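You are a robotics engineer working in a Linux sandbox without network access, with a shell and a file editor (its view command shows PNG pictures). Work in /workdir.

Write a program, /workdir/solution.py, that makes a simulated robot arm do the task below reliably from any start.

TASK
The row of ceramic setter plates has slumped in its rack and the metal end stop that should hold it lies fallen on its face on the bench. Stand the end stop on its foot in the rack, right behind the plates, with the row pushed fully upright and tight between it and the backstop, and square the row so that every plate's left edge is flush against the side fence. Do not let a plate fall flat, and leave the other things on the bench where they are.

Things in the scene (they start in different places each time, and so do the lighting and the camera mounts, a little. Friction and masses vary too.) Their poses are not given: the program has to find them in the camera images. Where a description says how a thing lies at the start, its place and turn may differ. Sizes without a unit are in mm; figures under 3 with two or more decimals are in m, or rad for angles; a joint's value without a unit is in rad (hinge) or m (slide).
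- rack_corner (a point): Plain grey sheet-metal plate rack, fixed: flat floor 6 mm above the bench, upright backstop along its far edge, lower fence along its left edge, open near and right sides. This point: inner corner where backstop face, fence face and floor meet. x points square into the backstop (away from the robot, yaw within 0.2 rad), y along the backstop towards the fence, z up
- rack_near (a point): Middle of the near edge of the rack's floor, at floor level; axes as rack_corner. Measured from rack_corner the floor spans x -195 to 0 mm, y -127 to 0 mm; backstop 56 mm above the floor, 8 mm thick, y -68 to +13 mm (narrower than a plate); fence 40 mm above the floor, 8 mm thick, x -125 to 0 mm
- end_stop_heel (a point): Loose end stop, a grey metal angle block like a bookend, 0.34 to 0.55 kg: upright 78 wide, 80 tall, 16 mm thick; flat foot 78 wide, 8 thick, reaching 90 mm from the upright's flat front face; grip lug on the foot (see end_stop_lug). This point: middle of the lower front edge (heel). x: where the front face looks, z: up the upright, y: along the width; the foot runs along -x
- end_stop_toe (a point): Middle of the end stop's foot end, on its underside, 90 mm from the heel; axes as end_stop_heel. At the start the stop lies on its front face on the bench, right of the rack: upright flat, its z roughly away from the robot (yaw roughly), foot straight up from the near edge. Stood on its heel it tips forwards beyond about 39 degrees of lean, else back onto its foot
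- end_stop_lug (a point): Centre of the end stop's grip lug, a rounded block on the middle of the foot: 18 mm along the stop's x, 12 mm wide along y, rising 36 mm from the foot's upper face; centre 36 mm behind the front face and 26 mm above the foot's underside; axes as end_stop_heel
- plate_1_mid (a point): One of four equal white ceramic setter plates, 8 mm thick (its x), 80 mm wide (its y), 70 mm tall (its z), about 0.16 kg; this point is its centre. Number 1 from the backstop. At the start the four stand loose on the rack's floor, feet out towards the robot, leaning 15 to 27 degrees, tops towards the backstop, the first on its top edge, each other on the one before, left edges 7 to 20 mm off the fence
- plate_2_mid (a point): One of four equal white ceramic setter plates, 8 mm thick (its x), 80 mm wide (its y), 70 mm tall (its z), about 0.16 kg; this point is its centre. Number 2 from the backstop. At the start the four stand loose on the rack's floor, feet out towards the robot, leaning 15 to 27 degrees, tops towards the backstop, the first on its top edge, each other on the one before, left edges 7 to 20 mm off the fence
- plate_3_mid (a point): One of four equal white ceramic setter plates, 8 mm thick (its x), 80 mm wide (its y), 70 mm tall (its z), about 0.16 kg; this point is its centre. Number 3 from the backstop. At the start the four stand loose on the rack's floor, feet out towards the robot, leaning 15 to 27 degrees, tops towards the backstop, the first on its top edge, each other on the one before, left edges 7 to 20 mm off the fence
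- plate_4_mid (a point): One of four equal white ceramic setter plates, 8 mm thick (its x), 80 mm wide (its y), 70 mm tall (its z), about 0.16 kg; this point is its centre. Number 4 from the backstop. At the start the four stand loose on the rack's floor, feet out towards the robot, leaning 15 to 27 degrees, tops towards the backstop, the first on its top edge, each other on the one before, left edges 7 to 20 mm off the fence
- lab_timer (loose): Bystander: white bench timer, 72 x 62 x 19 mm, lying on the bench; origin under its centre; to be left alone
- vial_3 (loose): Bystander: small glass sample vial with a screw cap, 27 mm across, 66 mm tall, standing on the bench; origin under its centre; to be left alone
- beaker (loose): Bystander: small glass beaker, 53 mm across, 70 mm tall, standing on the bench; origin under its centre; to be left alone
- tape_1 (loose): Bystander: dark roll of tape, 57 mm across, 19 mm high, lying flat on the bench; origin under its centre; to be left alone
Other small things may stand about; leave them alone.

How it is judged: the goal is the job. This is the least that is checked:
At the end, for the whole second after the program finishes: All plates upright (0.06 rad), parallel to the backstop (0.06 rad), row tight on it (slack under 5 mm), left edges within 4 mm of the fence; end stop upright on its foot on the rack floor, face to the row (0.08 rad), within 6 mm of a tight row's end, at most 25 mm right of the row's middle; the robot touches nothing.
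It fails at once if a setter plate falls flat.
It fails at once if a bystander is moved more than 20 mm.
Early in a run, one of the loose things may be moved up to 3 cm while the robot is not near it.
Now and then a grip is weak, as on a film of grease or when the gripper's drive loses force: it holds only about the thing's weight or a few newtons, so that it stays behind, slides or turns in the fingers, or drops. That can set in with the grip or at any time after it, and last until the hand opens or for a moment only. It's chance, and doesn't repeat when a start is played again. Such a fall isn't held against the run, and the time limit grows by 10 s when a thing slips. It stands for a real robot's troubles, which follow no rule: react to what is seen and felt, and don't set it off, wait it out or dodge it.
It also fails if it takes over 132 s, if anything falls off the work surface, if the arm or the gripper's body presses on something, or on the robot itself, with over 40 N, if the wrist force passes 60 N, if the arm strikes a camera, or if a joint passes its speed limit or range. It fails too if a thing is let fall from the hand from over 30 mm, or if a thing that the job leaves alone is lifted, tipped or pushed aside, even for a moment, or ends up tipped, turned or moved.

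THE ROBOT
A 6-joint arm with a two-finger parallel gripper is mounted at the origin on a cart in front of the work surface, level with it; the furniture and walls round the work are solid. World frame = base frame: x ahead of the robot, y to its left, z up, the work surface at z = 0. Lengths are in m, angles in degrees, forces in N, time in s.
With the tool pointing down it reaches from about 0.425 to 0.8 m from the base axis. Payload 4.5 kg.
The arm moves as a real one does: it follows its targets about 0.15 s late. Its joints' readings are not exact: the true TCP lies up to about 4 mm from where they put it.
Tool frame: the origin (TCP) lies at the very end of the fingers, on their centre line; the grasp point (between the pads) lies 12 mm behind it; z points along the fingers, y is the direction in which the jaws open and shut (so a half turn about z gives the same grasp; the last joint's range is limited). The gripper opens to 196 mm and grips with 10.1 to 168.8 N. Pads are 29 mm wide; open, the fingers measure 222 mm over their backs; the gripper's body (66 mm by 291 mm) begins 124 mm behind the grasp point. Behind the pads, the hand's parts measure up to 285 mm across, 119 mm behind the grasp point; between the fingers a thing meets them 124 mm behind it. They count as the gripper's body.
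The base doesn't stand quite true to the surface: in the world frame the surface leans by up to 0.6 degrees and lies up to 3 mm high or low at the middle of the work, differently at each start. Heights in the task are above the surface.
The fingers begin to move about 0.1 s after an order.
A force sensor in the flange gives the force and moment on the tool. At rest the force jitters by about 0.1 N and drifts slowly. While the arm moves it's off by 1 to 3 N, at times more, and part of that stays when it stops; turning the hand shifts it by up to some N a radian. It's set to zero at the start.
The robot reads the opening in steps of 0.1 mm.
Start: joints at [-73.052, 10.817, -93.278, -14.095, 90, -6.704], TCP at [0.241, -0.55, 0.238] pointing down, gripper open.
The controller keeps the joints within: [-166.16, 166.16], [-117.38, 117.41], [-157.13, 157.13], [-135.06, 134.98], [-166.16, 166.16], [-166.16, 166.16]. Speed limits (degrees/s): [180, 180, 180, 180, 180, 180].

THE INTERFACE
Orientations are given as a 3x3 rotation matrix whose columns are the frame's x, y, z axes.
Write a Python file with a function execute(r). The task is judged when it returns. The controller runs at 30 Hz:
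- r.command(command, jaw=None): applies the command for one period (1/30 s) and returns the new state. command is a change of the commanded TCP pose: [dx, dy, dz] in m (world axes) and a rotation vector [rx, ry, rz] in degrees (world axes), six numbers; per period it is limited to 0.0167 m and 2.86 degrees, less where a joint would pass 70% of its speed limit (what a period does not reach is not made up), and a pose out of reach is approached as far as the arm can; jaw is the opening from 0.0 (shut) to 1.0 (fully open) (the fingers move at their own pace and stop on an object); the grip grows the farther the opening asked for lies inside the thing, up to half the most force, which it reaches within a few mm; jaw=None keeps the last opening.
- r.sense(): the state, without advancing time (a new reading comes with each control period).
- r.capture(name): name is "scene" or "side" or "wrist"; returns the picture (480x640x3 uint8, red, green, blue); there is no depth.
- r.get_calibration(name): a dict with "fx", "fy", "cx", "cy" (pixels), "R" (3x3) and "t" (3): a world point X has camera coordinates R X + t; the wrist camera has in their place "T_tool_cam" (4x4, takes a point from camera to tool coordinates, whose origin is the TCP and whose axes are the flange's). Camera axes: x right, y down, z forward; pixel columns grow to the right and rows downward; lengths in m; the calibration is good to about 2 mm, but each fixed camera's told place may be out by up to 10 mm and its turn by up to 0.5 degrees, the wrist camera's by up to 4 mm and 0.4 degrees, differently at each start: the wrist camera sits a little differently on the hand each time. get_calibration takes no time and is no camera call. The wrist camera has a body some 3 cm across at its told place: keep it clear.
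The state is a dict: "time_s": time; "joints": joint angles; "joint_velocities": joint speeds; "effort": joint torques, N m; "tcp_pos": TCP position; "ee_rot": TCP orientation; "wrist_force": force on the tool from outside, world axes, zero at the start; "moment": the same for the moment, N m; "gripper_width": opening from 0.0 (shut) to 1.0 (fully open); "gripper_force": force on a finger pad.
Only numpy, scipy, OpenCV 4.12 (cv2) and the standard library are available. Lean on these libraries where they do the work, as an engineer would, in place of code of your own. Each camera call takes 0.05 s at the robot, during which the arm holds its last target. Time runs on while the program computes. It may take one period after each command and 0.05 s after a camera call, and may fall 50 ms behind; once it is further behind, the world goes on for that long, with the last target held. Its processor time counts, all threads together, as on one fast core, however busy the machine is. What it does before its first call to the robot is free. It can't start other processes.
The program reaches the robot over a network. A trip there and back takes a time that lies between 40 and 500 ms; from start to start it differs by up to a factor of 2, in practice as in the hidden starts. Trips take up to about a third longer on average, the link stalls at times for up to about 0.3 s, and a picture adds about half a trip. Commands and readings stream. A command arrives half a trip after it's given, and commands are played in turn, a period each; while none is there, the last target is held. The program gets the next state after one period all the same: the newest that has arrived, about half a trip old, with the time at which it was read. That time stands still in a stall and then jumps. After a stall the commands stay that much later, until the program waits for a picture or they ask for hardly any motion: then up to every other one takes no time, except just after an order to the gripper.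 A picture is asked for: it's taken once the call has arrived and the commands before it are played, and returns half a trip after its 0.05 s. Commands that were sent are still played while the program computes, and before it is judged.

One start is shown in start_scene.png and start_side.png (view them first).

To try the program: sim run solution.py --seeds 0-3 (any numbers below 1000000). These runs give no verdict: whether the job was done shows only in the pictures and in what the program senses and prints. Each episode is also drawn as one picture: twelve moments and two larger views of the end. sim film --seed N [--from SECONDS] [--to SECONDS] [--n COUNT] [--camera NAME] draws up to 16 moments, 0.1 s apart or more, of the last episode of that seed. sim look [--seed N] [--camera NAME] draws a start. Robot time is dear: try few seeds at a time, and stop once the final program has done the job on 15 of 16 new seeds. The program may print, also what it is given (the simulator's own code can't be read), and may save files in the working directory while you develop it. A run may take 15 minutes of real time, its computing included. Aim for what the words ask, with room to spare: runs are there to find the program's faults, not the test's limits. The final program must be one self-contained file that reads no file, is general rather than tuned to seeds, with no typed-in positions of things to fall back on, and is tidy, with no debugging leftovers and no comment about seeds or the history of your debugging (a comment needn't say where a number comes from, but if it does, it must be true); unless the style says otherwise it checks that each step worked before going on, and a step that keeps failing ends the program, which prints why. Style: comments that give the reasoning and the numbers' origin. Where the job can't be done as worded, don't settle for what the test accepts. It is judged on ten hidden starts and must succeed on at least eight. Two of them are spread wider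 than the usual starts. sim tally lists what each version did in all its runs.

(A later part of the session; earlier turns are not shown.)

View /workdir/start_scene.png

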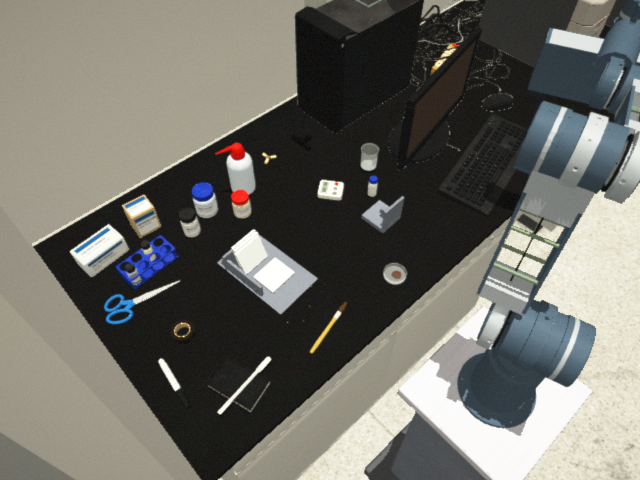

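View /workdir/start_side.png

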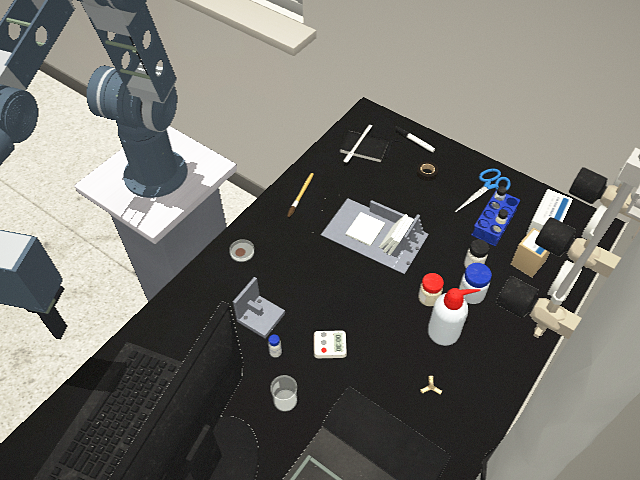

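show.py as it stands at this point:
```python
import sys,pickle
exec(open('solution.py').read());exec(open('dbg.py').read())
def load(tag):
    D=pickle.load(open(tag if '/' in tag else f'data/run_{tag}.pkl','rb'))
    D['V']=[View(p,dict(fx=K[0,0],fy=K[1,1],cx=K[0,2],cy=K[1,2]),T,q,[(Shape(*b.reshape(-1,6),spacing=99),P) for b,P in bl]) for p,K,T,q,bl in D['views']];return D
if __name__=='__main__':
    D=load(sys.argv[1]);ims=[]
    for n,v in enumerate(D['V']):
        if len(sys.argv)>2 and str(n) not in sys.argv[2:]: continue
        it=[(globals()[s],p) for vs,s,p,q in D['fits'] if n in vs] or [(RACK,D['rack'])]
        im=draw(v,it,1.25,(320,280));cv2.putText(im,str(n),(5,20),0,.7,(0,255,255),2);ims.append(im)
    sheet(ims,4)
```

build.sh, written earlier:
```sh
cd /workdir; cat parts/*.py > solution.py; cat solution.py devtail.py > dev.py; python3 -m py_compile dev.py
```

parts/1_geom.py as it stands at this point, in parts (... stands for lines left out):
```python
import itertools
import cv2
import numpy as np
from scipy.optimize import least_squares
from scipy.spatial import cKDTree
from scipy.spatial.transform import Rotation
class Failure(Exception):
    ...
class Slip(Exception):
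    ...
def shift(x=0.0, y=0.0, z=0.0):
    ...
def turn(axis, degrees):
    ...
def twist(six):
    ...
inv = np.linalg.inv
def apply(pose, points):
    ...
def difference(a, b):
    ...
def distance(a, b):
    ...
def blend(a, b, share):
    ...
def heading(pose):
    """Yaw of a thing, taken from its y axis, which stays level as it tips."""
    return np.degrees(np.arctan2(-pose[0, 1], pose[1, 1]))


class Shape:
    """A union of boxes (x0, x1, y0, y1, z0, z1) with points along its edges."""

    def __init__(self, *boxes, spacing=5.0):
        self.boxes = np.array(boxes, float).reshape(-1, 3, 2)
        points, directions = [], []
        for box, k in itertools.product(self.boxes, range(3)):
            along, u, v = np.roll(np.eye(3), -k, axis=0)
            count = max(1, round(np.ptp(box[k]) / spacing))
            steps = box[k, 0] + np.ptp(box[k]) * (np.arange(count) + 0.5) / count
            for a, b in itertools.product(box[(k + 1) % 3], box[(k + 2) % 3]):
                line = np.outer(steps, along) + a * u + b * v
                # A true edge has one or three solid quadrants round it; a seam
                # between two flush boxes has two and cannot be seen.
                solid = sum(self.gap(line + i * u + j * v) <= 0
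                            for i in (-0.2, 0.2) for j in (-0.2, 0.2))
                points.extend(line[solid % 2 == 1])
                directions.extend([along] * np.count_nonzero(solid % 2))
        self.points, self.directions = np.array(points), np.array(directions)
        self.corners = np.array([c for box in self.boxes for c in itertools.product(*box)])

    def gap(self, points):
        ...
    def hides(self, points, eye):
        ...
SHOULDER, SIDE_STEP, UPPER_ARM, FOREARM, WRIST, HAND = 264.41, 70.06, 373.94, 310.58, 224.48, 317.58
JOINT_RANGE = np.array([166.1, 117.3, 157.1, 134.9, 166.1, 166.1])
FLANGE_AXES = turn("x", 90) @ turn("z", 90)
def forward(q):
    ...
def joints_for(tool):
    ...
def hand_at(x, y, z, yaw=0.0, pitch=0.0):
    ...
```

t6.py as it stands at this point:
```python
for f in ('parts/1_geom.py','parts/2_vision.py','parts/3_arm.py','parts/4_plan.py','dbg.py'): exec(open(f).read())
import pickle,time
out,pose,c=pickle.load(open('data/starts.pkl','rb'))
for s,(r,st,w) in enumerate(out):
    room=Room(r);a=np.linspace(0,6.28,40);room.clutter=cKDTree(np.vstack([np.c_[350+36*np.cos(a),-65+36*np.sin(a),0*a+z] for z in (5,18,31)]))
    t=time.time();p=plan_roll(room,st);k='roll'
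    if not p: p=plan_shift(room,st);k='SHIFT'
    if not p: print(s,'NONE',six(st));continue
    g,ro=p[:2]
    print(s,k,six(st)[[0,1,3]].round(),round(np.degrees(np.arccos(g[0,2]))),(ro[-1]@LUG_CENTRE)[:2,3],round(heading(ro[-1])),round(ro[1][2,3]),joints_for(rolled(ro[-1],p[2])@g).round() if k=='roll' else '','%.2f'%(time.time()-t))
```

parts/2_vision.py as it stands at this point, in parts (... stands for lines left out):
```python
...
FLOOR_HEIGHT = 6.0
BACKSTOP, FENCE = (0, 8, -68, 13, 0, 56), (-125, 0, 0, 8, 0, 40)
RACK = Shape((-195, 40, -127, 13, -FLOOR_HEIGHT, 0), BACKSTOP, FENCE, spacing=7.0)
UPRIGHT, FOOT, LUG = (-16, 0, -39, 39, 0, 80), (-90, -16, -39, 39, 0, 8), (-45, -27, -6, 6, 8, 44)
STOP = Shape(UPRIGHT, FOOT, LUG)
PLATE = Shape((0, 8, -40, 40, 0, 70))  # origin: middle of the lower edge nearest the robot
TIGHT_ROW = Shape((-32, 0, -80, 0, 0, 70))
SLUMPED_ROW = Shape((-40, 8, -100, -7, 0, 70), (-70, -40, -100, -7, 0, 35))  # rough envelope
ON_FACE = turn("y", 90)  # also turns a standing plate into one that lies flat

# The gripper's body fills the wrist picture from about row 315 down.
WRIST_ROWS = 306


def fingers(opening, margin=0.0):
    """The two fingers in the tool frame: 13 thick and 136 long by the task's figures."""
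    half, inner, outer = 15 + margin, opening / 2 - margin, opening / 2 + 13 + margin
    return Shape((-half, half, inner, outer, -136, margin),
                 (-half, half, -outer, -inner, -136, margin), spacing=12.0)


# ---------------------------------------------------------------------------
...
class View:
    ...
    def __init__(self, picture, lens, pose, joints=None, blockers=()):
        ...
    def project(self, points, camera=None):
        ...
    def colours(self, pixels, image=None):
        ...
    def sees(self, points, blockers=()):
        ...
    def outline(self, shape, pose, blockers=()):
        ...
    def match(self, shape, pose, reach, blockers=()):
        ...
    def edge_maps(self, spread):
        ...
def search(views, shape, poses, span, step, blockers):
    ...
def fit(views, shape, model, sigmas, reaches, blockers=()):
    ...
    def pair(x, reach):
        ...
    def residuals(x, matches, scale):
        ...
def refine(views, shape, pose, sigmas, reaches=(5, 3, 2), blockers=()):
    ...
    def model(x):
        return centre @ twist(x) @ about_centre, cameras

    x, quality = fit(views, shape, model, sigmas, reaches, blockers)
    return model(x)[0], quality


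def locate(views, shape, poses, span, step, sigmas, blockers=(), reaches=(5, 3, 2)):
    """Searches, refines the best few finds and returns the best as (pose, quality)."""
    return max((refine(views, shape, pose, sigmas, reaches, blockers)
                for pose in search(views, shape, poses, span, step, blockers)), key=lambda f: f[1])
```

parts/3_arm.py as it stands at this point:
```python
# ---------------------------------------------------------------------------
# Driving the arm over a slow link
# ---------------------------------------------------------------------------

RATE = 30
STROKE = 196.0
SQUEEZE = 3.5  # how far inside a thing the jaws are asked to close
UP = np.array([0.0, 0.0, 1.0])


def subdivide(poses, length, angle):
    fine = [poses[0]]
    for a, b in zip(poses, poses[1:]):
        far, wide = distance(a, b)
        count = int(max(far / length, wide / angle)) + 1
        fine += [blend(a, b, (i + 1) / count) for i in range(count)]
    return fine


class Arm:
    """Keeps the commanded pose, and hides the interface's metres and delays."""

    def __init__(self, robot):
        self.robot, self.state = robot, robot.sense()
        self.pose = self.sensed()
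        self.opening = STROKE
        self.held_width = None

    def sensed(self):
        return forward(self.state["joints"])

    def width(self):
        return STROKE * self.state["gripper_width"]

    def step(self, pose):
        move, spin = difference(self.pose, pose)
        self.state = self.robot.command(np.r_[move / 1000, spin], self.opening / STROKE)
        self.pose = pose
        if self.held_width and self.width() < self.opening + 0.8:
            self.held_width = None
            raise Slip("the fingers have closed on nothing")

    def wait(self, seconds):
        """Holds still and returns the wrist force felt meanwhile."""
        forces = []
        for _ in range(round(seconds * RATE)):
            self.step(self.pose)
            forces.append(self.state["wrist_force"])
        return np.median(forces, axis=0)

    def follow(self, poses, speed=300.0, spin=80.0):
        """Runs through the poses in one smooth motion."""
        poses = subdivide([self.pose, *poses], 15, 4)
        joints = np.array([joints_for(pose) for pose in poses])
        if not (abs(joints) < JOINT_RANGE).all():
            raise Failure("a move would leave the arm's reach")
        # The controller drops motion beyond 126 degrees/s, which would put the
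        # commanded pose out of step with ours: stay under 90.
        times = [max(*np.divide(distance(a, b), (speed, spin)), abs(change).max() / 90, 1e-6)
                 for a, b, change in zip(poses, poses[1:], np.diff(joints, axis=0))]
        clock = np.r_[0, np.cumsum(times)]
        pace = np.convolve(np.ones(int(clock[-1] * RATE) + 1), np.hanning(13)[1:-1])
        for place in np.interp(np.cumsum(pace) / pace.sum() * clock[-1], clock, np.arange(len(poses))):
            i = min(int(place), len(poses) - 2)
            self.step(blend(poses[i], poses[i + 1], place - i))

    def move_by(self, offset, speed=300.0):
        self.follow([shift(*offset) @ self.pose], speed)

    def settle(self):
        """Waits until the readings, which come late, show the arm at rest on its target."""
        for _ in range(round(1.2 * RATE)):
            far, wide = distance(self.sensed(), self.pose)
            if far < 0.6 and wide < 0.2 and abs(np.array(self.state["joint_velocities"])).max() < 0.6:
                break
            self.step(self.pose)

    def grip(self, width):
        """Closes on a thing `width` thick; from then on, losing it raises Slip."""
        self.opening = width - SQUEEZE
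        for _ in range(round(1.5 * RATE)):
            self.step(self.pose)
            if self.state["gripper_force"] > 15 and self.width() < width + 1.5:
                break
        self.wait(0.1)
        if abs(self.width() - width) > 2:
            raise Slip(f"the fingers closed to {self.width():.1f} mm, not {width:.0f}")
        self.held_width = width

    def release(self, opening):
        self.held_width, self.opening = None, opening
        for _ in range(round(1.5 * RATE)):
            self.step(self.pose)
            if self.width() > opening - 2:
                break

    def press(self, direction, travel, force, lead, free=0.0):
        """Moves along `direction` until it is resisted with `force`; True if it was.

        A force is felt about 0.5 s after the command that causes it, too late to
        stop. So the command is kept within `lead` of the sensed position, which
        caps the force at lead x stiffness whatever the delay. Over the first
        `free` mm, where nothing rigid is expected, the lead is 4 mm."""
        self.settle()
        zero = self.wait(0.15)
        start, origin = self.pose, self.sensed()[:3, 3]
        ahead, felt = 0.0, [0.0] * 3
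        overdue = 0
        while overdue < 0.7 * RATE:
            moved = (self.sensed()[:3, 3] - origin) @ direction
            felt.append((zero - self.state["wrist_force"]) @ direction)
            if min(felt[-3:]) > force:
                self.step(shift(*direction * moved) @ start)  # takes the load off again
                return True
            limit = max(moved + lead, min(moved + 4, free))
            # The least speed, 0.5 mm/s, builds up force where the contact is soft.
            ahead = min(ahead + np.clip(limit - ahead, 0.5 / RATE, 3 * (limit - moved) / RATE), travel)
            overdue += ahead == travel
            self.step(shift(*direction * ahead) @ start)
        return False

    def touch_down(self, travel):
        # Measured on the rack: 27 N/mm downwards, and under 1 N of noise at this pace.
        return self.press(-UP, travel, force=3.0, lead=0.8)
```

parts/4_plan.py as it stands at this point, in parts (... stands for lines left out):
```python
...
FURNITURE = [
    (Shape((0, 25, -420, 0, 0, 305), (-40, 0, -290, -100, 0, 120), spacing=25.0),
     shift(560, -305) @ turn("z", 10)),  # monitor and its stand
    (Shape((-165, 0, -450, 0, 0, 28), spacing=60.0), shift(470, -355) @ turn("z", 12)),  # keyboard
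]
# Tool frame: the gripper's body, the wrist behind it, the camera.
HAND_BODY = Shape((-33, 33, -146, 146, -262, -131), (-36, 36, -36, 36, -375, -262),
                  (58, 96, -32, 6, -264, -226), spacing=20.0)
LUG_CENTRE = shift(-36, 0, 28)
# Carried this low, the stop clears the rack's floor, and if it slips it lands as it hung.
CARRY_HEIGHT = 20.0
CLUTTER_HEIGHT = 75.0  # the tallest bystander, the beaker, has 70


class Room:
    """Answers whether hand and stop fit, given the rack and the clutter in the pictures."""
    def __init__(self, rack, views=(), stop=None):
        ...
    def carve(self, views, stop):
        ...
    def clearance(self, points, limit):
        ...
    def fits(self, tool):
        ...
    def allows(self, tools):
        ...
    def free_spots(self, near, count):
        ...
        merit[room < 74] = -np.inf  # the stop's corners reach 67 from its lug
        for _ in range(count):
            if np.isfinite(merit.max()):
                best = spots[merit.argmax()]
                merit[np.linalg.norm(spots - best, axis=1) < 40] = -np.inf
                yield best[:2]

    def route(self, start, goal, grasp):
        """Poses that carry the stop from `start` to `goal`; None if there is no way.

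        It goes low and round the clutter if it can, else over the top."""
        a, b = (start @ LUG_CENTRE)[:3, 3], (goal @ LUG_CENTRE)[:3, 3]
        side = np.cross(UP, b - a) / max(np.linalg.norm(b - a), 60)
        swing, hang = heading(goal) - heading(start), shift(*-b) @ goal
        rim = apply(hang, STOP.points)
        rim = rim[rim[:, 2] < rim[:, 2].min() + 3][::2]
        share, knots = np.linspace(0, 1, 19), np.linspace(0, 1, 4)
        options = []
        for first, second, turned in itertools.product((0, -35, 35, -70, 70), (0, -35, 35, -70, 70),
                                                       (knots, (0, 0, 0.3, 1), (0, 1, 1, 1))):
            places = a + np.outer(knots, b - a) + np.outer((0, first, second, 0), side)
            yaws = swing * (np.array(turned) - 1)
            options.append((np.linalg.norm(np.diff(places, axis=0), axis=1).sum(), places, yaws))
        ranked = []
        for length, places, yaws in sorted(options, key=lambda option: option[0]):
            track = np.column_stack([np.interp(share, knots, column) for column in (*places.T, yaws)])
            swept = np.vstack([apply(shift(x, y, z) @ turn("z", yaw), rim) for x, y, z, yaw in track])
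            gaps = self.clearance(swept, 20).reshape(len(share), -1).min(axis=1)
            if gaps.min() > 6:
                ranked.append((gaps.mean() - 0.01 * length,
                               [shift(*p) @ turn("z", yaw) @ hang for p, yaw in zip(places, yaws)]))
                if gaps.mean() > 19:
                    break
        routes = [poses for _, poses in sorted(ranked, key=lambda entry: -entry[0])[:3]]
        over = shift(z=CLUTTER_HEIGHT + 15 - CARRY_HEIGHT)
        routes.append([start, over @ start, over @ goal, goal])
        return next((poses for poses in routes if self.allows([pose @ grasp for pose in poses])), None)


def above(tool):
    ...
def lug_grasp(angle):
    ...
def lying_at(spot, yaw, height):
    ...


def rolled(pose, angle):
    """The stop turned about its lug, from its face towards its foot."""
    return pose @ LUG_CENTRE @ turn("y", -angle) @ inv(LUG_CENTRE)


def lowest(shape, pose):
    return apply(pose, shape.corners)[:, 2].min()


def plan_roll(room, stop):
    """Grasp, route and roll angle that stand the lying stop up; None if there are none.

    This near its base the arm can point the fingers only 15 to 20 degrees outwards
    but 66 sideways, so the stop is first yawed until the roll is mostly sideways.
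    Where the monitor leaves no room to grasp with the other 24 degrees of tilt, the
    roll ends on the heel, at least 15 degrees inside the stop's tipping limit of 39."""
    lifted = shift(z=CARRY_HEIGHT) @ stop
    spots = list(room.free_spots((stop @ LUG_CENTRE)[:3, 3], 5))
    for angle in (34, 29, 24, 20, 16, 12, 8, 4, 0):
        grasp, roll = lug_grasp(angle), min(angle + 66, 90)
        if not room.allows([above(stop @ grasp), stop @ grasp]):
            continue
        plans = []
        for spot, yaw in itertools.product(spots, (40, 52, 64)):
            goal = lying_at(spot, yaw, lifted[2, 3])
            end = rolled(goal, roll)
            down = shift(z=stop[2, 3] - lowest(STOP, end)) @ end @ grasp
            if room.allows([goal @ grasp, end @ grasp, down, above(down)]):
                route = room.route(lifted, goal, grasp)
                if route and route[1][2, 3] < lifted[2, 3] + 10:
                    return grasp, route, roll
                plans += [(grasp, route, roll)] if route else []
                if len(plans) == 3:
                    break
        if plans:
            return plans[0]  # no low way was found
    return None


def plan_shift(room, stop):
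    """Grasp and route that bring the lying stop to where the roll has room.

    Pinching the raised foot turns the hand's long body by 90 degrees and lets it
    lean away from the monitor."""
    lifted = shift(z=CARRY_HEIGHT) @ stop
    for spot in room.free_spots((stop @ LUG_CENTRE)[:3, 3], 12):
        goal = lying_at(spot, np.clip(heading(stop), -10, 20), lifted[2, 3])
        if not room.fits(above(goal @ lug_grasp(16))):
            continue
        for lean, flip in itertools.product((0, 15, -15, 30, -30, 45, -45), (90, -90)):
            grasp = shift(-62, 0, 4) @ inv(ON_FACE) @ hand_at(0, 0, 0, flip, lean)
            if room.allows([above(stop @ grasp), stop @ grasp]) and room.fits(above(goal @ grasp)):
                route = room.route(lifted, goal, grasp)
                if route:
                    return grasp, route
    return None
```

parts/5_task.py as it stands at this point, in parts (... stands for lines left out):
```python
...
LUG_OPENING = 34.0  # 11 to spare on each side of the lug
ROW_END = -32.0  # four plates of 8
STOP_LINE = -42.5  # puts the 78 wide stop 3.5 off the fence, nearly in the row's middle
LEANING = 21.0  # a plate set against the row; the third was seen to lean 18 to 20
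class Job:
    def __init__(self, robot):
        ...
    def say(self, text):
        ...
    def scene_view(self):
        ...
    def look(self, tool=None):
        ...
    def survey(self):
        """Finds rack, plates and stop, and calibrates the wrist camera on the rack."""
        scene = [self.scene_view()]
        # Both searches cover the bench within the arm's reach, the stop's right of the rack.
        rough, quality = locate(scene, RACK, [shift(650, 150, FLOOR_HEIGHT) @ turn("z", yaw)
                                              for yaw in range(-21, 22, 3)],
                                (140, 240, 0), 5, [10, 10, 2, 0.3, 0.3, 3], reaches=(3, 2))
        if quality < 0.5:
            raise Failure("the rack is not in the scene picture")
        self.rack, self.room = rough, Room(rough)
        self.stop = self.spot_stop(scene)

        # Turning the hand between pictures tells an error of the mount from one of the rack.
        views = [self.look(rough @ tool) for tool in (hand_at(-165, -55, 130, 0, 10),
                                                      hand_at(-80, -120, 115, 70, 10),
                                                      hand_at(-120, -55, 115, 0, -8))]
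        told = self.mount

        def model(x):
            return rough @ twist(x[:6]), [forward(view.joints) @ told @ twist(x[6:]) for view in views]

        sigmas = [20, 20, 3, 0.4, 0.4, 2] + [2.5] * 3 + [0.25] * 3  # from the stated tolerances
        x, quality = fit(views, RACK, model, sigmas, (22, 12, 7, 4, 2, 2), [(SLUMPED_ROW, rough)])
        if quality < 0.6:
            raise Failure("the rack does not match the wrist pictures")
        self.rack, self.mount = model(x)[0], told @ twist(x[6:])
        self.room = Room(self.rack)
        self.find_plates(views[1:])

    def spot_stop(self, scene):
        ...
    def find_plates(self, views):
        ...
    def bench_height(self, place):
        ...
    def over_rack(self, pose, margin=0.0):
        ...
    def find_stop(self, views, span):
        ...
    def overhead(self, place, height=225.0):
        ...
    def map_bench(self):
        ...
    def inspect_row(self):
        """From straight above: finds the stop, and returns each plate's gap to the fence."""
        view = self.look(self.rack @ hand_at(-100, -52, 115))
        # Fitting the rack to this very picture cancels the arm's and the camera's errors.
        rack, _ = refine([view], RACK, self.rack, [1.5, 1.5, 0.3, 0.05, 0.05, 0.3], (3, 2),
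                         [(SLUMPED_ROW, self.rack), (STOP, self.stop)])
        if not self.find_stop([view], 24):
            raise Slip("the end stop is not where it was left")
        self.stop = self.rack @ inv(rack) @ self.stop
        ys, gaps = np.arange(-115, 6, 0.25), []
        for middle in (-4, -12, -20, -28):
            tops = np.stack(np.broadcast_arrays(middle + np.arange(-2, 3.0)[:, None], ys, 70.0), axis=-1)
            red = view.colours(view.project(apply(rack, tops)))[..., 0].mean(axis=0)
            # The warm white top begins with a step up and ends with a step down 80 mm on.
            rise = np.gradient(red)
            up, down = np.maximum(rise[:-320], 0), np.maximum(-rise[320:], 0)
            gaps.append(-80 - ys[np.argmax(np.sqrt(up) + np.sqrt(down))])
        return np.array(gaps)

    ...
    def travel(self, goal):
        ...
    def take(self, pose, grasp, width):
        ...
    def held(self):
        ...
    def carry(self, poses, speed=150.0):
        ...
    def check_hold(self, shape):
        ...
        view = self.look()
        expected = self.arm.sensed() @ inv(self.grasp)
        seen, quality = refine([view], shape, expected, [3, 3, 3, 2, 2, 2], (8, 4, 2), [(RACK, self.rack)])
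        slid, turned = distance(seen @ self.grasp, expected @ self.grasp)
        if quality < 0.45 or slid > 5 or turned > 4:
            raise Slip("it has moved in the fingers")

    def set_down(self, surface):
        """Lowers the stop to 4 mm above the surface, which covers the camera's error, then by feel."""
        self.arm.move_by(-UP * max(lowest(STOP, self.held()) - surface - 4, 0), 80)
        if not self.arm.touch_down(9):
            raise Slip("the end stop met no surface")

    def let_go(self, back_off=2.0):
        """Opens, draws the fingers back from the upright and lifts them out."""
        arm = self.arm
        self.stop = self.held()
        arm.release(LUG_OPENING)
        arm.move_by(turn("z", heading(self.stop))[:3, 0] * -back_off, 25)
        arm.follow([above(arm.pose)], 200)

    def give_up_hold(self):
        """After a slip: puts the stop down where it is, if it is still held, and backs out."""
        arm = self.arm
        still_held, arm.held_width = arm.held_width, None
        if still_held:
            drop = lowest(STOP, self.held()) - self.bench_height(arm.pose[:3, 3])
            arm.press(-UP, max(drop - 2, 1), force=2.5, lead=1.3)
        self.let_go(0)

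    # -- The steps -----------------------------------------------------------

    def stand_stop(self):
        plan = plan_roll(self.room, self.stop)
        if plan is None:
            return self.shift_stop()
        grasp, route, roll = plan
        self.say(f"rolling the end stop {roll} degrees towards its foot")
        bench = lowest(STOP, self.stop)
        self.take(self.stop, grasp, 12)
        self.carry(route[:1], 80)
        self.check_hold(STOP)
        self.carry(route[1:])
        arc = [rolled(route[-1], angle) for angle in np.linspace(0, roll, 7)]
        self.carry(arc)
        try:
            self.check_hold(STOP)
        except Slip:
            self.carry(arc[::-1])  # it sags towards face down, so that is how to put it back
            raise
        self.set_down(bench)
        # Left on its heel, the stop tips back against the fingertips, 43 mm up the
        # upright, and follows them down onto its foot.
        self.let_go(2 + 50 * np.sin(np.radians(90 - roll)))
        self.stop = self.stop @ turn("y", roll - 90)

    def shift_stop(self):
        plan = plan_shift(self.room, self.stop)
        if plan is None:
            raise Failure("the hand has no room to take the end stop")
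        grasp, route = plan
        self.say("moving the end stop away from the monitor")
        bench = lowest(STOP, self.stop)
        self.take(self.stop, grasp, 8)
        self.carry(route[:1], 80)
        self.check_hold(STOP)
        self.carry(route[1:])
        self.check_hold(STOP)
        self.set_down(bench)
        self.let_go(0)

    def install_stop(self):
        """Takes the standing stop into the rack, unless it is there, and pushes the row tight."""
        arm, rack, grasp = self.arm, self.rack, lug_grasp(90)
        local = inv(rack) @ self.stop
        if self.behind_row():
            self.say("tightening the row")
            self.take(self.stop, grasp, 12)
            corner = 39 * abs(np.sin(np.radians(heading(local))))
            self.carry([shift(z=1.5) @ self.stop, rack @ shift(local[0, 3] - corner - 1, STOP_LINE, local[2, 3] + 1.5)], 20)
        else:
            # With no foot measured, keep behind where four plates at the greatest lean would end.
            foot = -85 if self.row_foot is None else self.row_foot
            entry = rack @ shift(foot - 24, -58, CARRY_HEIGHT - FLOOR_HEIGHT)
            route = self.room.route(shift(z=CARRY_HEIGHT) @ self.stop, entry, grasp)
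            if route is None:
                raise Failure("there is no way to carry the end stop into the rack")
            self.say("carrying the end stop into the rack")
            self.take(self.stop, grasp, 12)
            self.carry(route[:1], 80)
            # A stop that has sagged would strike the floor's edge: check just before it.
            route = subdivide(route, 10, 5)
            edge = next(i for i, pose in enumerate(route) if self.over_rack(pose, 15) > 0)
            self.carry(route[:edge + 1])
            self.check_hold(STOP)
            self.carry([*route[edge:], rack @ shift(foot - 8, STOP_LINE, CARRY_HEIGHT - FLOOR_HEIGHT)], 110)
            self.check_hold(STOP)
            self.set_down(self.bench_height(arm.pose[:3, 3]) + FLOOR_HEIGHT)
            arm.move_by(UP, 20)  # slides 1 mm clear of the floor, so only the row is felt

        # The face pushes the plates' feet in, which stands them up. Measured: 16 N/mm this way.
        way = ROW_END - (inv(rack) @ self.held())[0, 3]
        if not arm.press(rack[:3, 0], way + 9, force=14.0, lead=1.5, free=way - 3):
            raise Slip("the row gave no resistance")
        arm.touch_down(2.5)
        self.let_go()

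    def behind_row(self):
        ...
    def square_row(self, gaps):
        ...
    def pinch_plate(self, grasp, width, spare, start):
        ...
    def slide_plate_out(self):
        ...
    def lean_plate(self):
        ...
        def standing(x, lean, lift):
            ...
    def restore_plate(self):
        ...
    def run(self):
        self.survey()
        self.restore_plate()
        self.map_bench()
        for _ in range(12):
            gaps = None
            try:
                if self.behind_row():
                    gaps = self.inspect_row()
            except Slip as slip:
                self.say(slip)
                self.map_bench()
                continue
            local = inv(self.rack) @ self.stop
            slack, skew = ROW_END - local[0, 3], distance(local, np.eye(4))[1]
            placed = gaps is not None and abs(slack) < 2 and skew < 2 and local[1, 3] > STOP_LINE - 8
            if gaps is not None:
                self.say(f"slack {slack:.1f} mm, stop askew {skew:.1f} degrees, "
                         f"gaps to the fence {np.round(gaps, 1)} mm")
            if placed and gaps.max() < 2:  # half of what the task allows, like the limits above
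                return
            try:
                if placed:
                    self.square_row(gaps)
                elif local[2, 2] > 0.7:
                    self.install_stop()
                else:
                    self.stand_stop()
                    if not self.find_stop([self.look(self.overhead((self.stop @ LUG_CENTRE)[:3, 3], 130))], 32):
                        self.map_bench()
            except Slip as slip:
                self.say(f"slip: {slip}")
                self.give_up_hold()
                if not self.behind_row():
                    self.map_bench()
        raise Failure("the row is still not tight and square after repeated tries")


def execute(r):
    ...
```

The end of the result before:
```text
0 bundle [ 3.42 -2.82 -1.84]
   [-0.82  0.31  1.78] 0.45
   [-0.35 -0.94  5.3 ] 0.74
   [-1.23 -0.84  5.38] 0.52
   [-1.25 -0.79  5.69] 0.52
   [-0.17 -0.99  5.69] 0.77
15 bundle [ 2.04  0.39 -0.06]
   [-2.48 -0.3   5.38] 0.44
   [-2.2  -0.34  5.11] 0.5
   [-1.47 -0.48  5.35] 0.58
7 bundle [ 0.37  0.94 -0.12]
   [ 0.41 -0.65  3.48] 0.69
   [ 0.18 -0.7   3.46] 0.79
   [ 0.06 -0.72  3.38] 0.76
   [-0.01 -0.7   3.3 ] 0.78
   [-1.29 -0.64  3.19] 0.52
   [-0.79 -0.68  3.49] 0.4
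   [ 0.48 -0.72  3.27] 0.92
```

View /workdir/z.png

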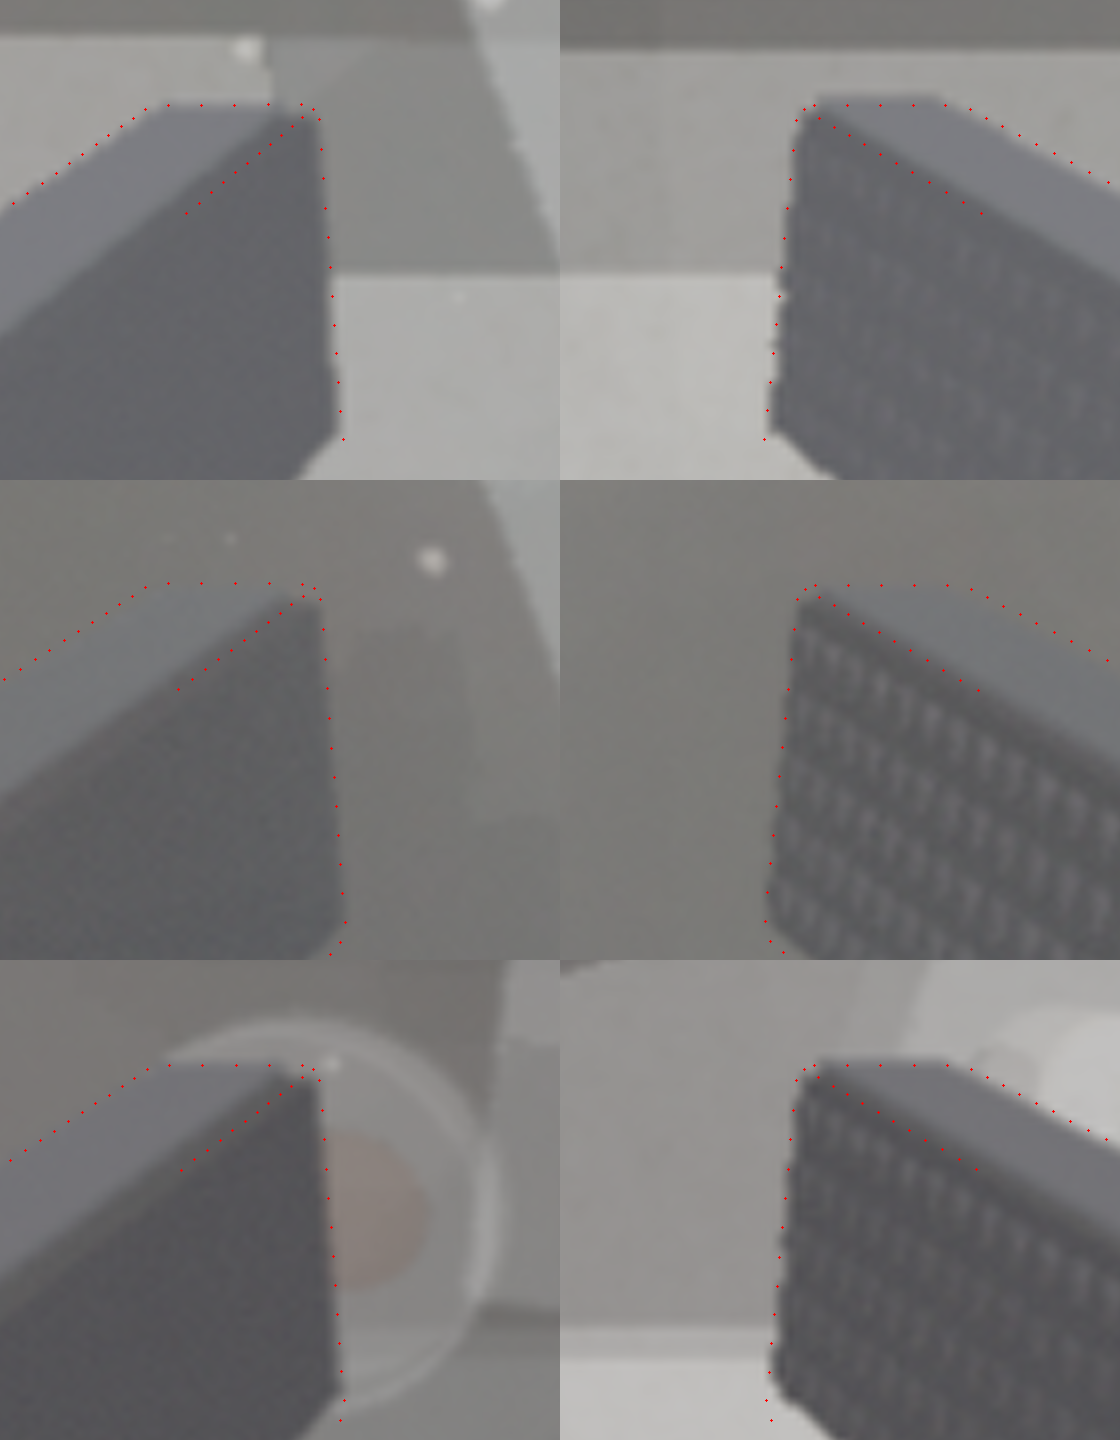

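```bash
cd /workdir; cat > ed.py <<'E'
def edit(f,*pairs):
    s=open('/workdir/parts/'+f).read()
    for a,b in pairs:
        if isinstance(a,tuple):
            i=s.index(a[0]);j=s.index(a[1],i) if a[1] else len(s);s=s[:i]+b+s[j:]
        else:
            assert a in s,(f,a);s=s.replace(a,b)
    open('/workdir/parts/'+f,'w').write(s)
E
python3 - <<'E'
from ed import edit
edit('1_geom.py',('def __init__(self, *boxes, spacing=5.0):','def __init__(self, *boxes, spacing=5.0, edges_along=(0, 1, 2)):'),
('itertools.product(self.boxes, range(3))','itertools.product(self.boxes, edges_along)'))
edit('2_vision.py',('''WRIST_ROWS = 306
''','''WRIST_ROWS = 306
# The gap between the open pads' ends, in the tool frame. The ends look 1.4 wider apart on
# each side than the opening; the figure makes the camera's heights agree with touch.
PAD_GAP = Shape((-11, 11, -99.4, 99.4, 0, 5), spacing=1.5, edges_along=(0,))
'''),
(('def fit(','def locate('),'''def fit(targets, model, sigmas, reaches):
    """Adjusts parameters until the shapes' edges lie on the pictures' edges.

    Each target is (view, shape, blockers), and model(x) gives for each the shape's pose
    and the camera's. `sigmas` says how far from 0 each parameter is expected. Returns x and
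    the share of the visible edge points that then have a picture edge within about a pixel."""
    sigmas = np.asarray(sigmas, float)

    def pair(x, reach):
        matches = []
        for (view, shape, blockers), (pose, view.pose) in zip(targets, model(x * sigmas)):
            matches.append((view, *view.match(shape, pose, reach, blockers)))
        return matches

    def residuals(x, matches, scale):
        errors = np.concatenate([
            ((view.project(apply(pose, points), camera) - found) * normals).sum(axis=1)
            for (view, points, found, normals, _), (pose, camera) in zip(matches, model(x * sigmas))])
        # Cauchy loss on the edges only: shadows give false matches, the priors never do.
        return np.r_[np.sign(errors) * scale * np.sqrt(np.log1p((errors / scale)**2)), x]

    x = np.zeros(len(sigmas))
    for reach in reaches:
        x = least_squares(residuals, x, args=(pair(x, reach), reach / 4), ftol=1e-3, max_nfev=8).x
    found, visible = np.sum([(len(points), count) for _, points, _, _, count in pair(x, 1.0)], axis=0)
    return x * sigmas, found / max(visible, 30)


def refine(views, shape, pose, sigmas, reaches=(5, 3, 2), blockers=()):
    """Fits a pose; `sigmas` are for shifts along and turns about the world axes."""
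    centre = shift(*apply(pose, shape.points.mean(axis=0)))
    about_centre = inv(centre) @ pose

    def model(x):
        moved = centre @ twist(x) @ about_centre
        return [(moved, view.pose) for view in views]

    x, quality = fit([(view, shape, blockers) for view in views], model, sigmas, reaches)
    return centre @ twist(x) @ about_centre, quality


'''))
edit('3_arm.py',('speed=300.0, spin=80.0','speed=400.0, spin=95.0'),('stay under 90.','stay under 100.'),('.max() / 90,','.max() / 100,'),
('SQUEEZE = 3.5','SQUEEZE = 1.6'),('self.opening + 0.8','self.opening + 0.5'),
('''            if far < 0.6 and wide < 0.2 and abs(np.array(self.state["joint_velocities"])).max() < 0.6:''',
'''            if far < 1.5 and wide < 0.4 and np.abs(self.state["joint_velocities"]).max() < 0.5:'''),
('the lead is 4 mm.','the lead is 8 mm.'),('min(moved + 4, free)','min(moved + 8, free)'),
('''        self.settle()
        zero = self.wait(0.15)''','''        self.wait(0.3)
        self.settle()
        zero = self.wait(0.15)'''),
('''    def touch_down(self, travel):
        # Measured on the rack: 27 N/mm downwards, and under 1 N of noise at this pace.
        return self.press(-UP, travel, force=3.0, lead=0.8)''','''    def touch_down(self, travel):
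        # Measured on the rack: 27 N/mm downwards, and under 1 N of noise at this pace.
        return self.press(-UP, travel, force=3.0, lead=1.3 if self.held_width else 0.9)'''))
edit('4_plan.py',
('''    def route(self, start, goal, grasp):
        """Poses that carry the stop from `start` to `goal`; None if there is no way.

        It goes low and round the clutter if it can, else over the top."""
''','''    def route(self, start, goal, grasp, high):
        """Poses that carry the stop round the clutter, or `high` over it; None if there is no way."""
        if high:
            over = shift(z=CLUTTER_HEIGHT + 12 - lowest(STOP, start))
            routes = [[start, over @ start, over @ goal, goal]]
        else:
            routes = self.low_routes(start, goal)
        return next((poses for poses in routes if self.allows([pose @ grasp for pose in poses])), None)

    def low_routes(self, start, goal):
        """The best few of a family of bent tracks, with the yaw made early, evenly or late."""
'''),
('''        rim = apply(hang, STOP.points)
        rim = rim[rim[:, 2] < rim[:, 2].min() + 3][::2]
''','''        rim = apply(hang, np.vstack([STOP_RIM.points, STOP_RIM.corners]))
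'''),
(('''                if gaps.mean() > 19:''','def above'),'''                if len(ranked) == 18:
                    break
        return [poses for _, poses in sorted(ranked, key=lambda entry: -entry[0])[:9]]


def lowest(shape, pose):
    return apply(pose, shape.corners)[:, 2].min()


'''),
('LUG_CENTRE = shift(-36, 0, 28)\n','STOP_RIM = Shape(UPRIGHT, FOOT, spacing=20.0)\nLUG_CENTRE = shift(-36, 0, 28)  # of the part of the lug that the pads cover\n'),
(('''def lowest(shape, pose):
    return apply(pose, shape.corners)[:, 2].min()


def plan_roll''','def plan_shift'),'''def plan_roll(room, stop, high):
    """Grasp, route and arc that stand the lying stop up; None if there are none.

    This near its base the arm can point the fingers only 15 to 20 degrees outwards
    but 66 sideways, so the stop is yawed on the route until the roll is mostly sideways.
    Where the monitor leaves no room to grasp with the other 24 degrees of tilt, the
    roll ends on the heel, at least 15 degrees inside the stop's tipping limit of 39."""
    lifted = shift(z=CARRY_HEIGHT) @ stop
    spots = list(room.free_spots((stop @ LUG_CENTRE)[:3, 3], 5))
    tilt = next((tilt for tilt in (34, 29, 24, 20, 16, 12, 8, 4, 0) if room.allows(
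        [above(stop @ lug_grasp(tilt)), stop @ lug_grasp(tilt), rolled(lifted, tilt) @ lug_grasp(tilt)])), None)
    if tilt is None:
        return None
    grasp, tries = lug_grasp(tilt), 0
    for spot, yaw in itertools.product(spots, (40, 52, 64)):
        # The route is travelled with the hand upright, where it needs the least room.
        arc = [rolled(lying_at(spot, yaw, lifted[2, 3]), angle)
               for angle in np.linspace(tilt, min(tilt + 66, 90), 6)]
        down = shift(z=stop[2, 3] - lowest(STOP, arc[-1])) @ arc[-1] @ grasp
        if room.allows([arc[0] @ grasp, arc[-1] @ grasp, down, above(down)]):
            route = room.route(rolled(lifted, tilt), arc[0], grasp, high)
            tries += 1
            if route or tries == 3:  # planning time counts against the clock
                return route and (grasp, [lifted, *route], arc)
    return None


'''),
('def plan_shift(room, stop):','def plan_shift(room, stop, high):'),('room.route(lifted, goal, grasp)\n                if route:\n                    return grasp, route\n','room.route(lifted, goal, grasp, high)\n                if route:\n                    return grasp, route\n                if not high:\n                    break  # clutter is in the way whatever the grasp\n'))
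edit('5_task.py',
(('        told = self.mount','        self.room = Room(self.rack)\n        self.find'),'''        told, hands = self.mount, [forward(view.joints) for view in views]
        # The open pads are in the same pictures and fix the camera's height above the fingertips.
        targets = [(view, RACK, [(SLUMPED_ROW, rough)]) for view in views]
        targets += [(View(view.picture, self.lens, view.pose, view.joints), PAD_GAP, ()) for view in views]

        def model(x):
            rack, mount = rough @ twist(x[:6]), told @ twist(x[6:])
            return [(rack, hand @ mount) for hand in hands] + [(hand, hand @ mount) for hand in hands]

        sigmas = [20, 20, 3, 0.4, 0.4, 2] + [2.5] * 3 + [0.25] * 3  # from the stated tolerances
        x, quality = fit(targets, model, sigmas, (22, 12, 7, 4, 2, 2))
        if quality < 0.55:
            raise Failure("the rack does not match the wrist pictures")
        self.rack, self.mount = rough @ twist(x[:6]), told @ twist(x[6:])
'''),
('''        """From straight above: finds the stop, and returns each plate's gap to the fence."""
        view = self.look(self.rack @ hand_at(-100, -52, 115))''','''        """Finds the stop in the rack and returns each plate's gap to the fence.

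        Stop and floor are the same grey from above; from behind and to the right
        the stop's darker sides show."""
        self.arm.opening = 120.0
        view = self.look(self.rack @ hand_at(-130, -120, 110, 20, 14))'''),
('''        for middle in (-4, -12, -20, -28):
            tops = np.stack(np.broadcast_arrays(middle + np.arange(-2, 3.0)[:, None], ys, 70.0), axis=-1)''',
'''        for middle in (-4, -12, -20, -26.5):  # the taller stop hides part of the last top
            tops = np.stack(np.broadcast_arrays(middle + np.arange(-1, 1.1, 0.5)[:, None], ys, 70.0), axis=-1)'''),
('np.argmax(np.sqrt(up) + np.sqrt(down))','np.argmax((up + 0.2) * (down + 0.2))'),
(('    def set_down','    def let_go'),'''    def set_down(self, surface, by_feel=3.0):
        """Lowers the stop, the last `by_feel` mm by feel; 3 covers the camera's error."""
        self.arm.move_by(-UP * max(lowest(STOP, self.held()) - surface - by_feel, 0), 80)
        if not self.arm.touch_down(by_feel + 5) or lowest(STOP, self.held()) > surface + 4:
            raise Slip("the end stop did not touch down where it should")

'''),
('''        self.stop = self.held()
        arm.release''','''        self.stop = arm.sensed() @ inv(self.grasp)
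        arm.release'''),
('''            drop = lowest(STOP, self.held()) - self.bench_height(arm.pose[:3, 3])
            arm.press(-UP, max(drop - 2, 1), force=2.5, lead=1.3)''','''            surface = self.bench_height(arm.pose[:3, 3]) + FLOOR_HEIGHT * (self.over_rack(self.held()) > 0)
            drop = lowest(STOP, self.held()) - surface - 1
            if drop > 1:
                arm.opening = still_held - 0.6  # a light grip gives way, so this can be brisk
                arm.press(-UP, drop, force=3.0, lead=4.0)'''),
(('    def stand_stop','        bench = lowest(STOP, self.stop)\n        self.take(self.stop, grasp, 8)'),'''    def stand_stop(self):
        """Rolls the lying stop onto its foot or, failing that, moves it to where that can be done."""
        for high in (False, True):
            for planner, step in ((plan_roll, self.roll_stop), (plan_shift, self.shift_stop)):
                plan = planner(self.room, self.stop, high)
                if plan:
                    return step(*plan)
        raise Failure("the hand has no room to take the end stop")

    def roll_stop(self, grasp, route, arc):
        lean = np.degrees(np.arccos(min(arc[-1][2, 2], 1)))
        self.say(f"rolling the end stop onto its foot, the last {lean:.0f} degrees on its heel")
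        bench = lowest(STOP, self.stop)
        self.take(self.stop, grasp, 12)
        self.carry(route[:1], 80)
        self.check_hold(STOP)
        self.carry([*route[1:], *arc])
        try:
            self.check_hold(STOP)
        except Slip:
            if self.arm.held_width:
                self.carry(arc[::-1])  # it sags towards face down, so that is how to put it back
            raise
        self.set_down(bench)
        # Left on its heel, the stop tips back against the fingertips, 43 mm up the
        # upright, and follows them down onto its foot.
        self.let_go(2 + 50 * np.sin(np.radians(lean)))
        self.stop = self.stop @ turn("y", -lean)

    def shift_stop(self, grasp, route):
        self.say("moving the end stop away from the monitor")
'''),
('''            route = self.room.route(shift(z=CARRY_HEIGHT) @ self.stop, entry, grasp)
''','''            lifted = shift(z=CARRY_HEIGHT) @ self.stop
            route = self.room.route(lifted, entry, grasp, False) or self.room.route(lifted, entry, grasp, True)
'''),
('''rack @ shift(foot - 8, STOP_LINE, CARRY_HEIGHT - FLOOR_HEIGHT)], 110)
            self.check_hold(STOP)
            self.set_down(self.bench_height(arm.pose[:3, 3]) + FLOOR_HEIGHT)''','''rack @ shift(foot - 7, STOP_LINE, 6)], 110)
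            self.set_down(self.bench_height(arm.pose[:3, 3]) + FLOOR_HEIGHT, by_feel=6)'''),
('force=14.0, lead=1.5, free=way - 3','force=11.0, lead=1.6, free=way - 3'),
('        arm.touch_down(2.5)\n','        arm.move_by(-0.7 * UP, 20)\n'),
('abs(slack) < 2 and','-4 < slack < 2 and'),
)
E
sed -i 's/_wrap(Room,.route.,_ro)/&\ndef _fi(g,t,*a):\n    x,q=g(t,*a)\n    if len(x)>6: print(_t(),"bundle",x,round(q,2))\n    return x,q\n_wrap(globals(),"fit",_fi)/' devtail.py
cat > t6.py <<'E'
from show import *
import time,collections
out,pose,c=pickle.load(open('data/starts.pkl','rb'));C=collections.Counter()
for s,(r,st,w) in enumerate(out):
    room=Room(r);a=np.linspace(0,6.28,40);room.clutter=cKDTree(np.vstack([np.c_[350+36*np.cos(a),-65+36*np.sin(a),0*a+z] for z in (5,18,31)]))
    t=time.time()
    for k in itertools.product((False,True),(plan_roll,plan_shift)):
        p=k[1](room,st,k[0])
        if p: break
    key=(k[0],k[1].__name__,bool(p));C[key]+=1
    if key!=(False,'plan_roll',True) or time.time()-t>.3: print(s,key,six(st)[[0,1,3]],round(time.time()-t,2))
print(C)
E
sh build.sh; OMP_NUM_THREADS=1 python3 t6.py; sim run dev.py --seeds 7,2
```

```text
1 (False, 'plan_shift', True) [ 511.83 -224.81   48.9 ] 0.03
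2 (False, 'plan_shift', True) [ 438.68 -288.98   -8.48] 0.03
8 (False, 'plan_shift', True) [ 438.69 -271.95  -28.53] 0.04
9 (False, 'plan_shift', True) [ 445.44 -233.76   29.33] 0.03
12 (False, 'plan_shift', True) [ 530.47 -223.87   24.16] 0.03
13 (False, 'plan_shift', True) [ 492.06 -172.68   13.07] 0.03
14 (False, 'plan_shift', True) [ 532.73 -207.44    1.63] 0.03
21 (False, 'plan_shift', True) [ 533.31 -223.35  -18.87] 0.04
24 (False, 'plan_shift', True) [ 516.14 -179.5     7.84] 0.03
26 (False, 'plan_shift', True) [ 479.92 -203.66   31.55] 0.03
28 (False, 'plan_shift', True) [ 513.35 -160.87   19.92] 0.03
35 (False, 'plan_shift', True) [ 491.43 -247.2   -26.62] 0.03
41 (False, 'plan_shift', True) [ 522.79 -237.88    4.31] 0.03
58 (False, 'plan_shift', True) [ 461.84 -227.86  -41.55] 0.03
61 (False, 'plan_shift', True) [ 539.79 -168.74   -4.25] 0.03
65 (True, 'plan_shift', True) [ 502.37 -294.51  -18.08] 0.52
67 (False, 'plan_shift', True) [ 480.36 -191.46   11.61] 0.03
Counter({(False, 'plan_roll', True): 55, (False, 'plan_shift', True): 16, (True, 'plan_shift', True): 1})
seed 7: ran (122.21 s, 1.67 s of it while the program computed)
  peaks (forces smoothed over 0.04 s; joint_speed as a share of its limit): {'wrist_N': 24.24, 'joint_speed': 0.55}
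  printed:
       0.0 locate [0] RACK [649.4 143.    4.9  -6.6   0.2  -0. ] 0.92
       0.0 locate [0] STOP [ 391.4 -151.8   -0.5  -14.7    0.    90. ] 0.78
       8.9 bundle [11.42 -4.28  3.93 -0.21  0.24 -0.11 -1.89 -2.71 -0.22  0.05  0.28  0.37] 0.89
       8.9 locate [2, 3] PLATE ('rel', array([-140.1,  -49.9,    8. ,    0.2,   -0. ,   90. ])) 0.91
       8.9 locate [2, 3] PLATE ('rel', array([-49.6, -54.3,   3.1,   0.2,  -0.2,  22.7])) 0.94
    [  8.9 s] sliding the flat plate away from the fence
       12.7    16.6 press [-0. -0. -1.] True moved 3.3 of 9.0 tcp [-105.1  -49.8    0.7]
       23.9 locate [7] PLATE ('rel', array([-179.7,  -64.5,    7.8,   -0.1,    0. ,   90. ])) 1.0
       23.9 locate [7] PLATE ('rel', array([-50.5, -54.4,   3.4,   0.1,  -0.1,  23.9])) 1.0
    [ 23.9 s] leaning the flat plate on the row
       27.3    32.5 press [-0. -0. -1.] True moved 5.4 of 9.0 tcp [-154.2  -64.6    8.8]
       38.0 refine [8] PLATE [ 0.1  0.7  0.2 -0.3 -0.4 -1.4] 1.0 grip 26 79.0 [-3.9  1.7 -2. ]
       39.0    42.7 press [-0. -0. -1.] True moved 3.6 of 7.0 tcp [-55.1 -62.   25.9]
       47.0 locate [9] PLATE ('rel', array([-142.8,  -62.9,    8. ,   -0. ,    0. ,   90. ])) 1.0
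       47.0 locate [9] PLATE ('rel', array([-51.3, -54.6,   3. ,   0.1,   0.1,  24.6])) 1.0
    [ 47.0 s] sliding the flat plate away from the fence
       50.6    54.7 press [-0. -0. -1.] True moved 3.4 of 9.0 tcp [-107.8  -62.9    0.6]
       61.6 locate [10] PLATE ('rel', array([-179.2,  -65. ,    7.8,   -0.3,    0. ,   90. ])) 1.0
       61.6 locate [10] PLATE ('rel', array([-50.1, -48.3,   2.9,  -0.2,   0.1,  24.4])) 0.7
    [ 61.6 s] leaning the flat plate on the row
       65.1    70.4 press [-0. -0. -1.] True moved 5.3 of 9.0 tcp [-153.7  -65.2    8.9]
       75.6 refine [11] PLATE [-1.2  0.8 -0.2 -0.1 -0.2 -0.3] 0.98 grip 25 79.0 [-3.5  1.5 -1.8]
       76.6    79.4 press [-0. -0. -1.] True moved 1.8 of 7.0 tcp [-54.7 -62.   27.8]
       83.8 locate [12] PLATE ('rel', array([-141.9,  -63.4,    8. ,    0.3,   -0. ,   90. ])) 1.0
       83.8 locate [12] PLATE ('rel', array([-50.3, -54.6,   2.4,   0.2,   0.3,  24.7])) 0.99
    [ 83.8 s] sliding the flat plate away from the fence
       87.3    91.4 press [-0. -0. -1.] True moved 3.5 of 9.0 tcp [-106.9  -63.2    0.5]
       98.4 locate [13] PLATE ('rel', array([-179.2,  -65.3,    7.8,   -0.5,    0. ,   90. ])) 1.0
       98.4 locate [13] PLATE ('rel', array([-50.3, -55.5,   2.4,  -0. ,   0.3,  24.6])) 1.0
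    [ 98.4 s] leaning the flat plate on the row
       101.8    107.2 press [-0. -0. -1.] True moved 5.5 of 9.0 tcp [-153.8  -65.5    8.6]
       112.5 refine [14] PLATE [ 0.   0.5 -0.1 -0.4 -0.7 -1.6] 1.0 grip 26 79.0 [-3.7  1.3 -1.8]
       113.5    116.3 press [-0. -0. -1.] True moved 1.7 of 7.0 tcp [-54.8 -62.   27.7]
       120.6 locate [15] PLATE ('rel', array([-143.2,  -63.3,    8. ,    0.1,   -0. ,   90. ])) 1.0
       120.6 locate [15] PLATE ('rel', array([-52.1, -54.6,   3.1,   0. ,   0. ,  24.9])) 1.0
    [120.6 s] giving up: the flat plate could not be stood up
       press peaks [24, 11, 4, 24, 9, 8, 24, 12, 7] tag 660_137
seed 2: ran (90.98 s, 1.8 s of it while the program computed)
  peaks (forces smoothed over 0.04 s; joint_speed as a share of its limit): {'wrist_N': 21.12, 'joint_speed': 0.55}
  printed:
       0.0 locate [0] RACK [676.8 188.3   4.5  -9.5   0.2   0. ] 0.92
       0.0 locate [0] STOP [ 439.4 -267.6   -0.8   -8.3    0.    90. ] 0.96
       9.1 bundle [  9.78 -15.17   2.83  -0.54   0.06  -0.59  -2.46  -4.72  -2.4   -0.04   0.05   0.34] 0.92
       9.1 locate [2, 3] PLATE ('rel', array([-124.2,  -40. ,    8.2,   -0.8,   -0. ,   90. ])) 0.3
       9.1 locate [2, 3] PLATE ('rel', array([-46.7, -52.4,   3.1,   0.2,  -0.3,  20.5])) 0.66
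       15.5 locate [7, 8] STOP [ 460.3 -283.2    2.4   -9.    -0.    89.9] 0.76
    [ 15.5 s] moving the end stop away from the monitor
       21.9 refine [9] STOP [3.4 2.8 0.6 0.8 0.5 0. ] 0.95 grip 59 7.8 [-0.4 -0.4 -5. ]
       24.6 refine [10] STOP [3.5 2.8 0.6 0.7 0.5 0. ] 0.95 grip 59 7.8 [-0.7 -0.8 -3.8]
       25.2    28.2 press [-0. -0. -1.] True moved 1.8 of 8.0 tcp [-188.2 -443.1   55.2]
       33.5 locate [11] STOP [ 417.  -229.     2.5   -7.3   -0.    90.4] 0.88
    [ 33.5 s] rolling the end stop onto its foot, the last 8 degrees on its heel
       38.7 refine [12] STOP [1.9 1.1 0.  0.2 0.8 1.9] 0.99 grip 57 11.7 [ 0.2  2.5 -5.6]
       43.5 refine [13] STOP [ 4.3  0.8  0.4 -0.1  0.5 -1. ] 1.0 grip 57 11.7 [-3.   2.  -4.2]
       44.0    48.9 press [-0. -0. -1.] True moved 6.6 of 8.0 tcp [-191.8 -409.6   18.6]
       54.4 locate [14] STOP [ 444.8 -182.8    2.1   39.9   -0.1   -0.3] 1.0
       high route
    [ 54.4 s] carrying the end stop into the rack
       62.3 refine [15] STOP [-0.4  0.2 -4.9 -0.3 -0.5  0.8] 0.98 grip 55 11.7 [-1.   1.6 -5.3]
       65.1    68.1 press [-0. -0. -1.] True moved 1.8 of 11.0 tcp [-89.7 -42.5  24.2]
       68.5    73.4 press [ 1.  -0.2 -0. ] True moved 21.9 of 30.7 tcp [-67.8 -42.5  25.2]
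       78.5 refine [16] RACK [ 0.5 -0.5  0.  -0.   0.   0. ] 0.97 grip 0 120.0 [-0.1  2.6  0.1]
       78.5 locate [16] STOP ('rel', array([-31.7, -42.8,   0.3,  -0.3,   0.7,   0.2])) 0.91
    [ 78.5 s] slack 0.2 mm, stop askew 0.7 degrees, gaps to the fence [11.  12.2 11.2  9.2] mm
    [ 78.5 s] squaring the row
       80.4    85.2 press [ 0.2  1.  -0. ] True moved 25.4 of 31.0 tcp [-13.5 -93.6  16. ]
       89.3 refine [17] RACK [ 0.4 -0.2 -0.  -0.1  0.   0. ] 0.89 grip 0 120.0 [0.1 2.4 0.4]
       89.3 locate [17] STOP ('rel', array([-31.8, -42.5,   0.5,  -0.4,   0.6,   0.2])) 0.88
    [ 89.3 s] slack 0.1 mm, stop askew 0.7 degrees, gaps to the fence [0.2 0.5 0.5 0.5] mm
    [ 89.3 s] done: the row is upright, tight and against the fence
       press peaks [11, 14, 11, 18, 20] tag 683_171
seed 2 drawn, picture: /workdir/pics/film_7_2.png
seed 7 drawn, picture: /workdir/pics/film_7_7.png
2 run
```

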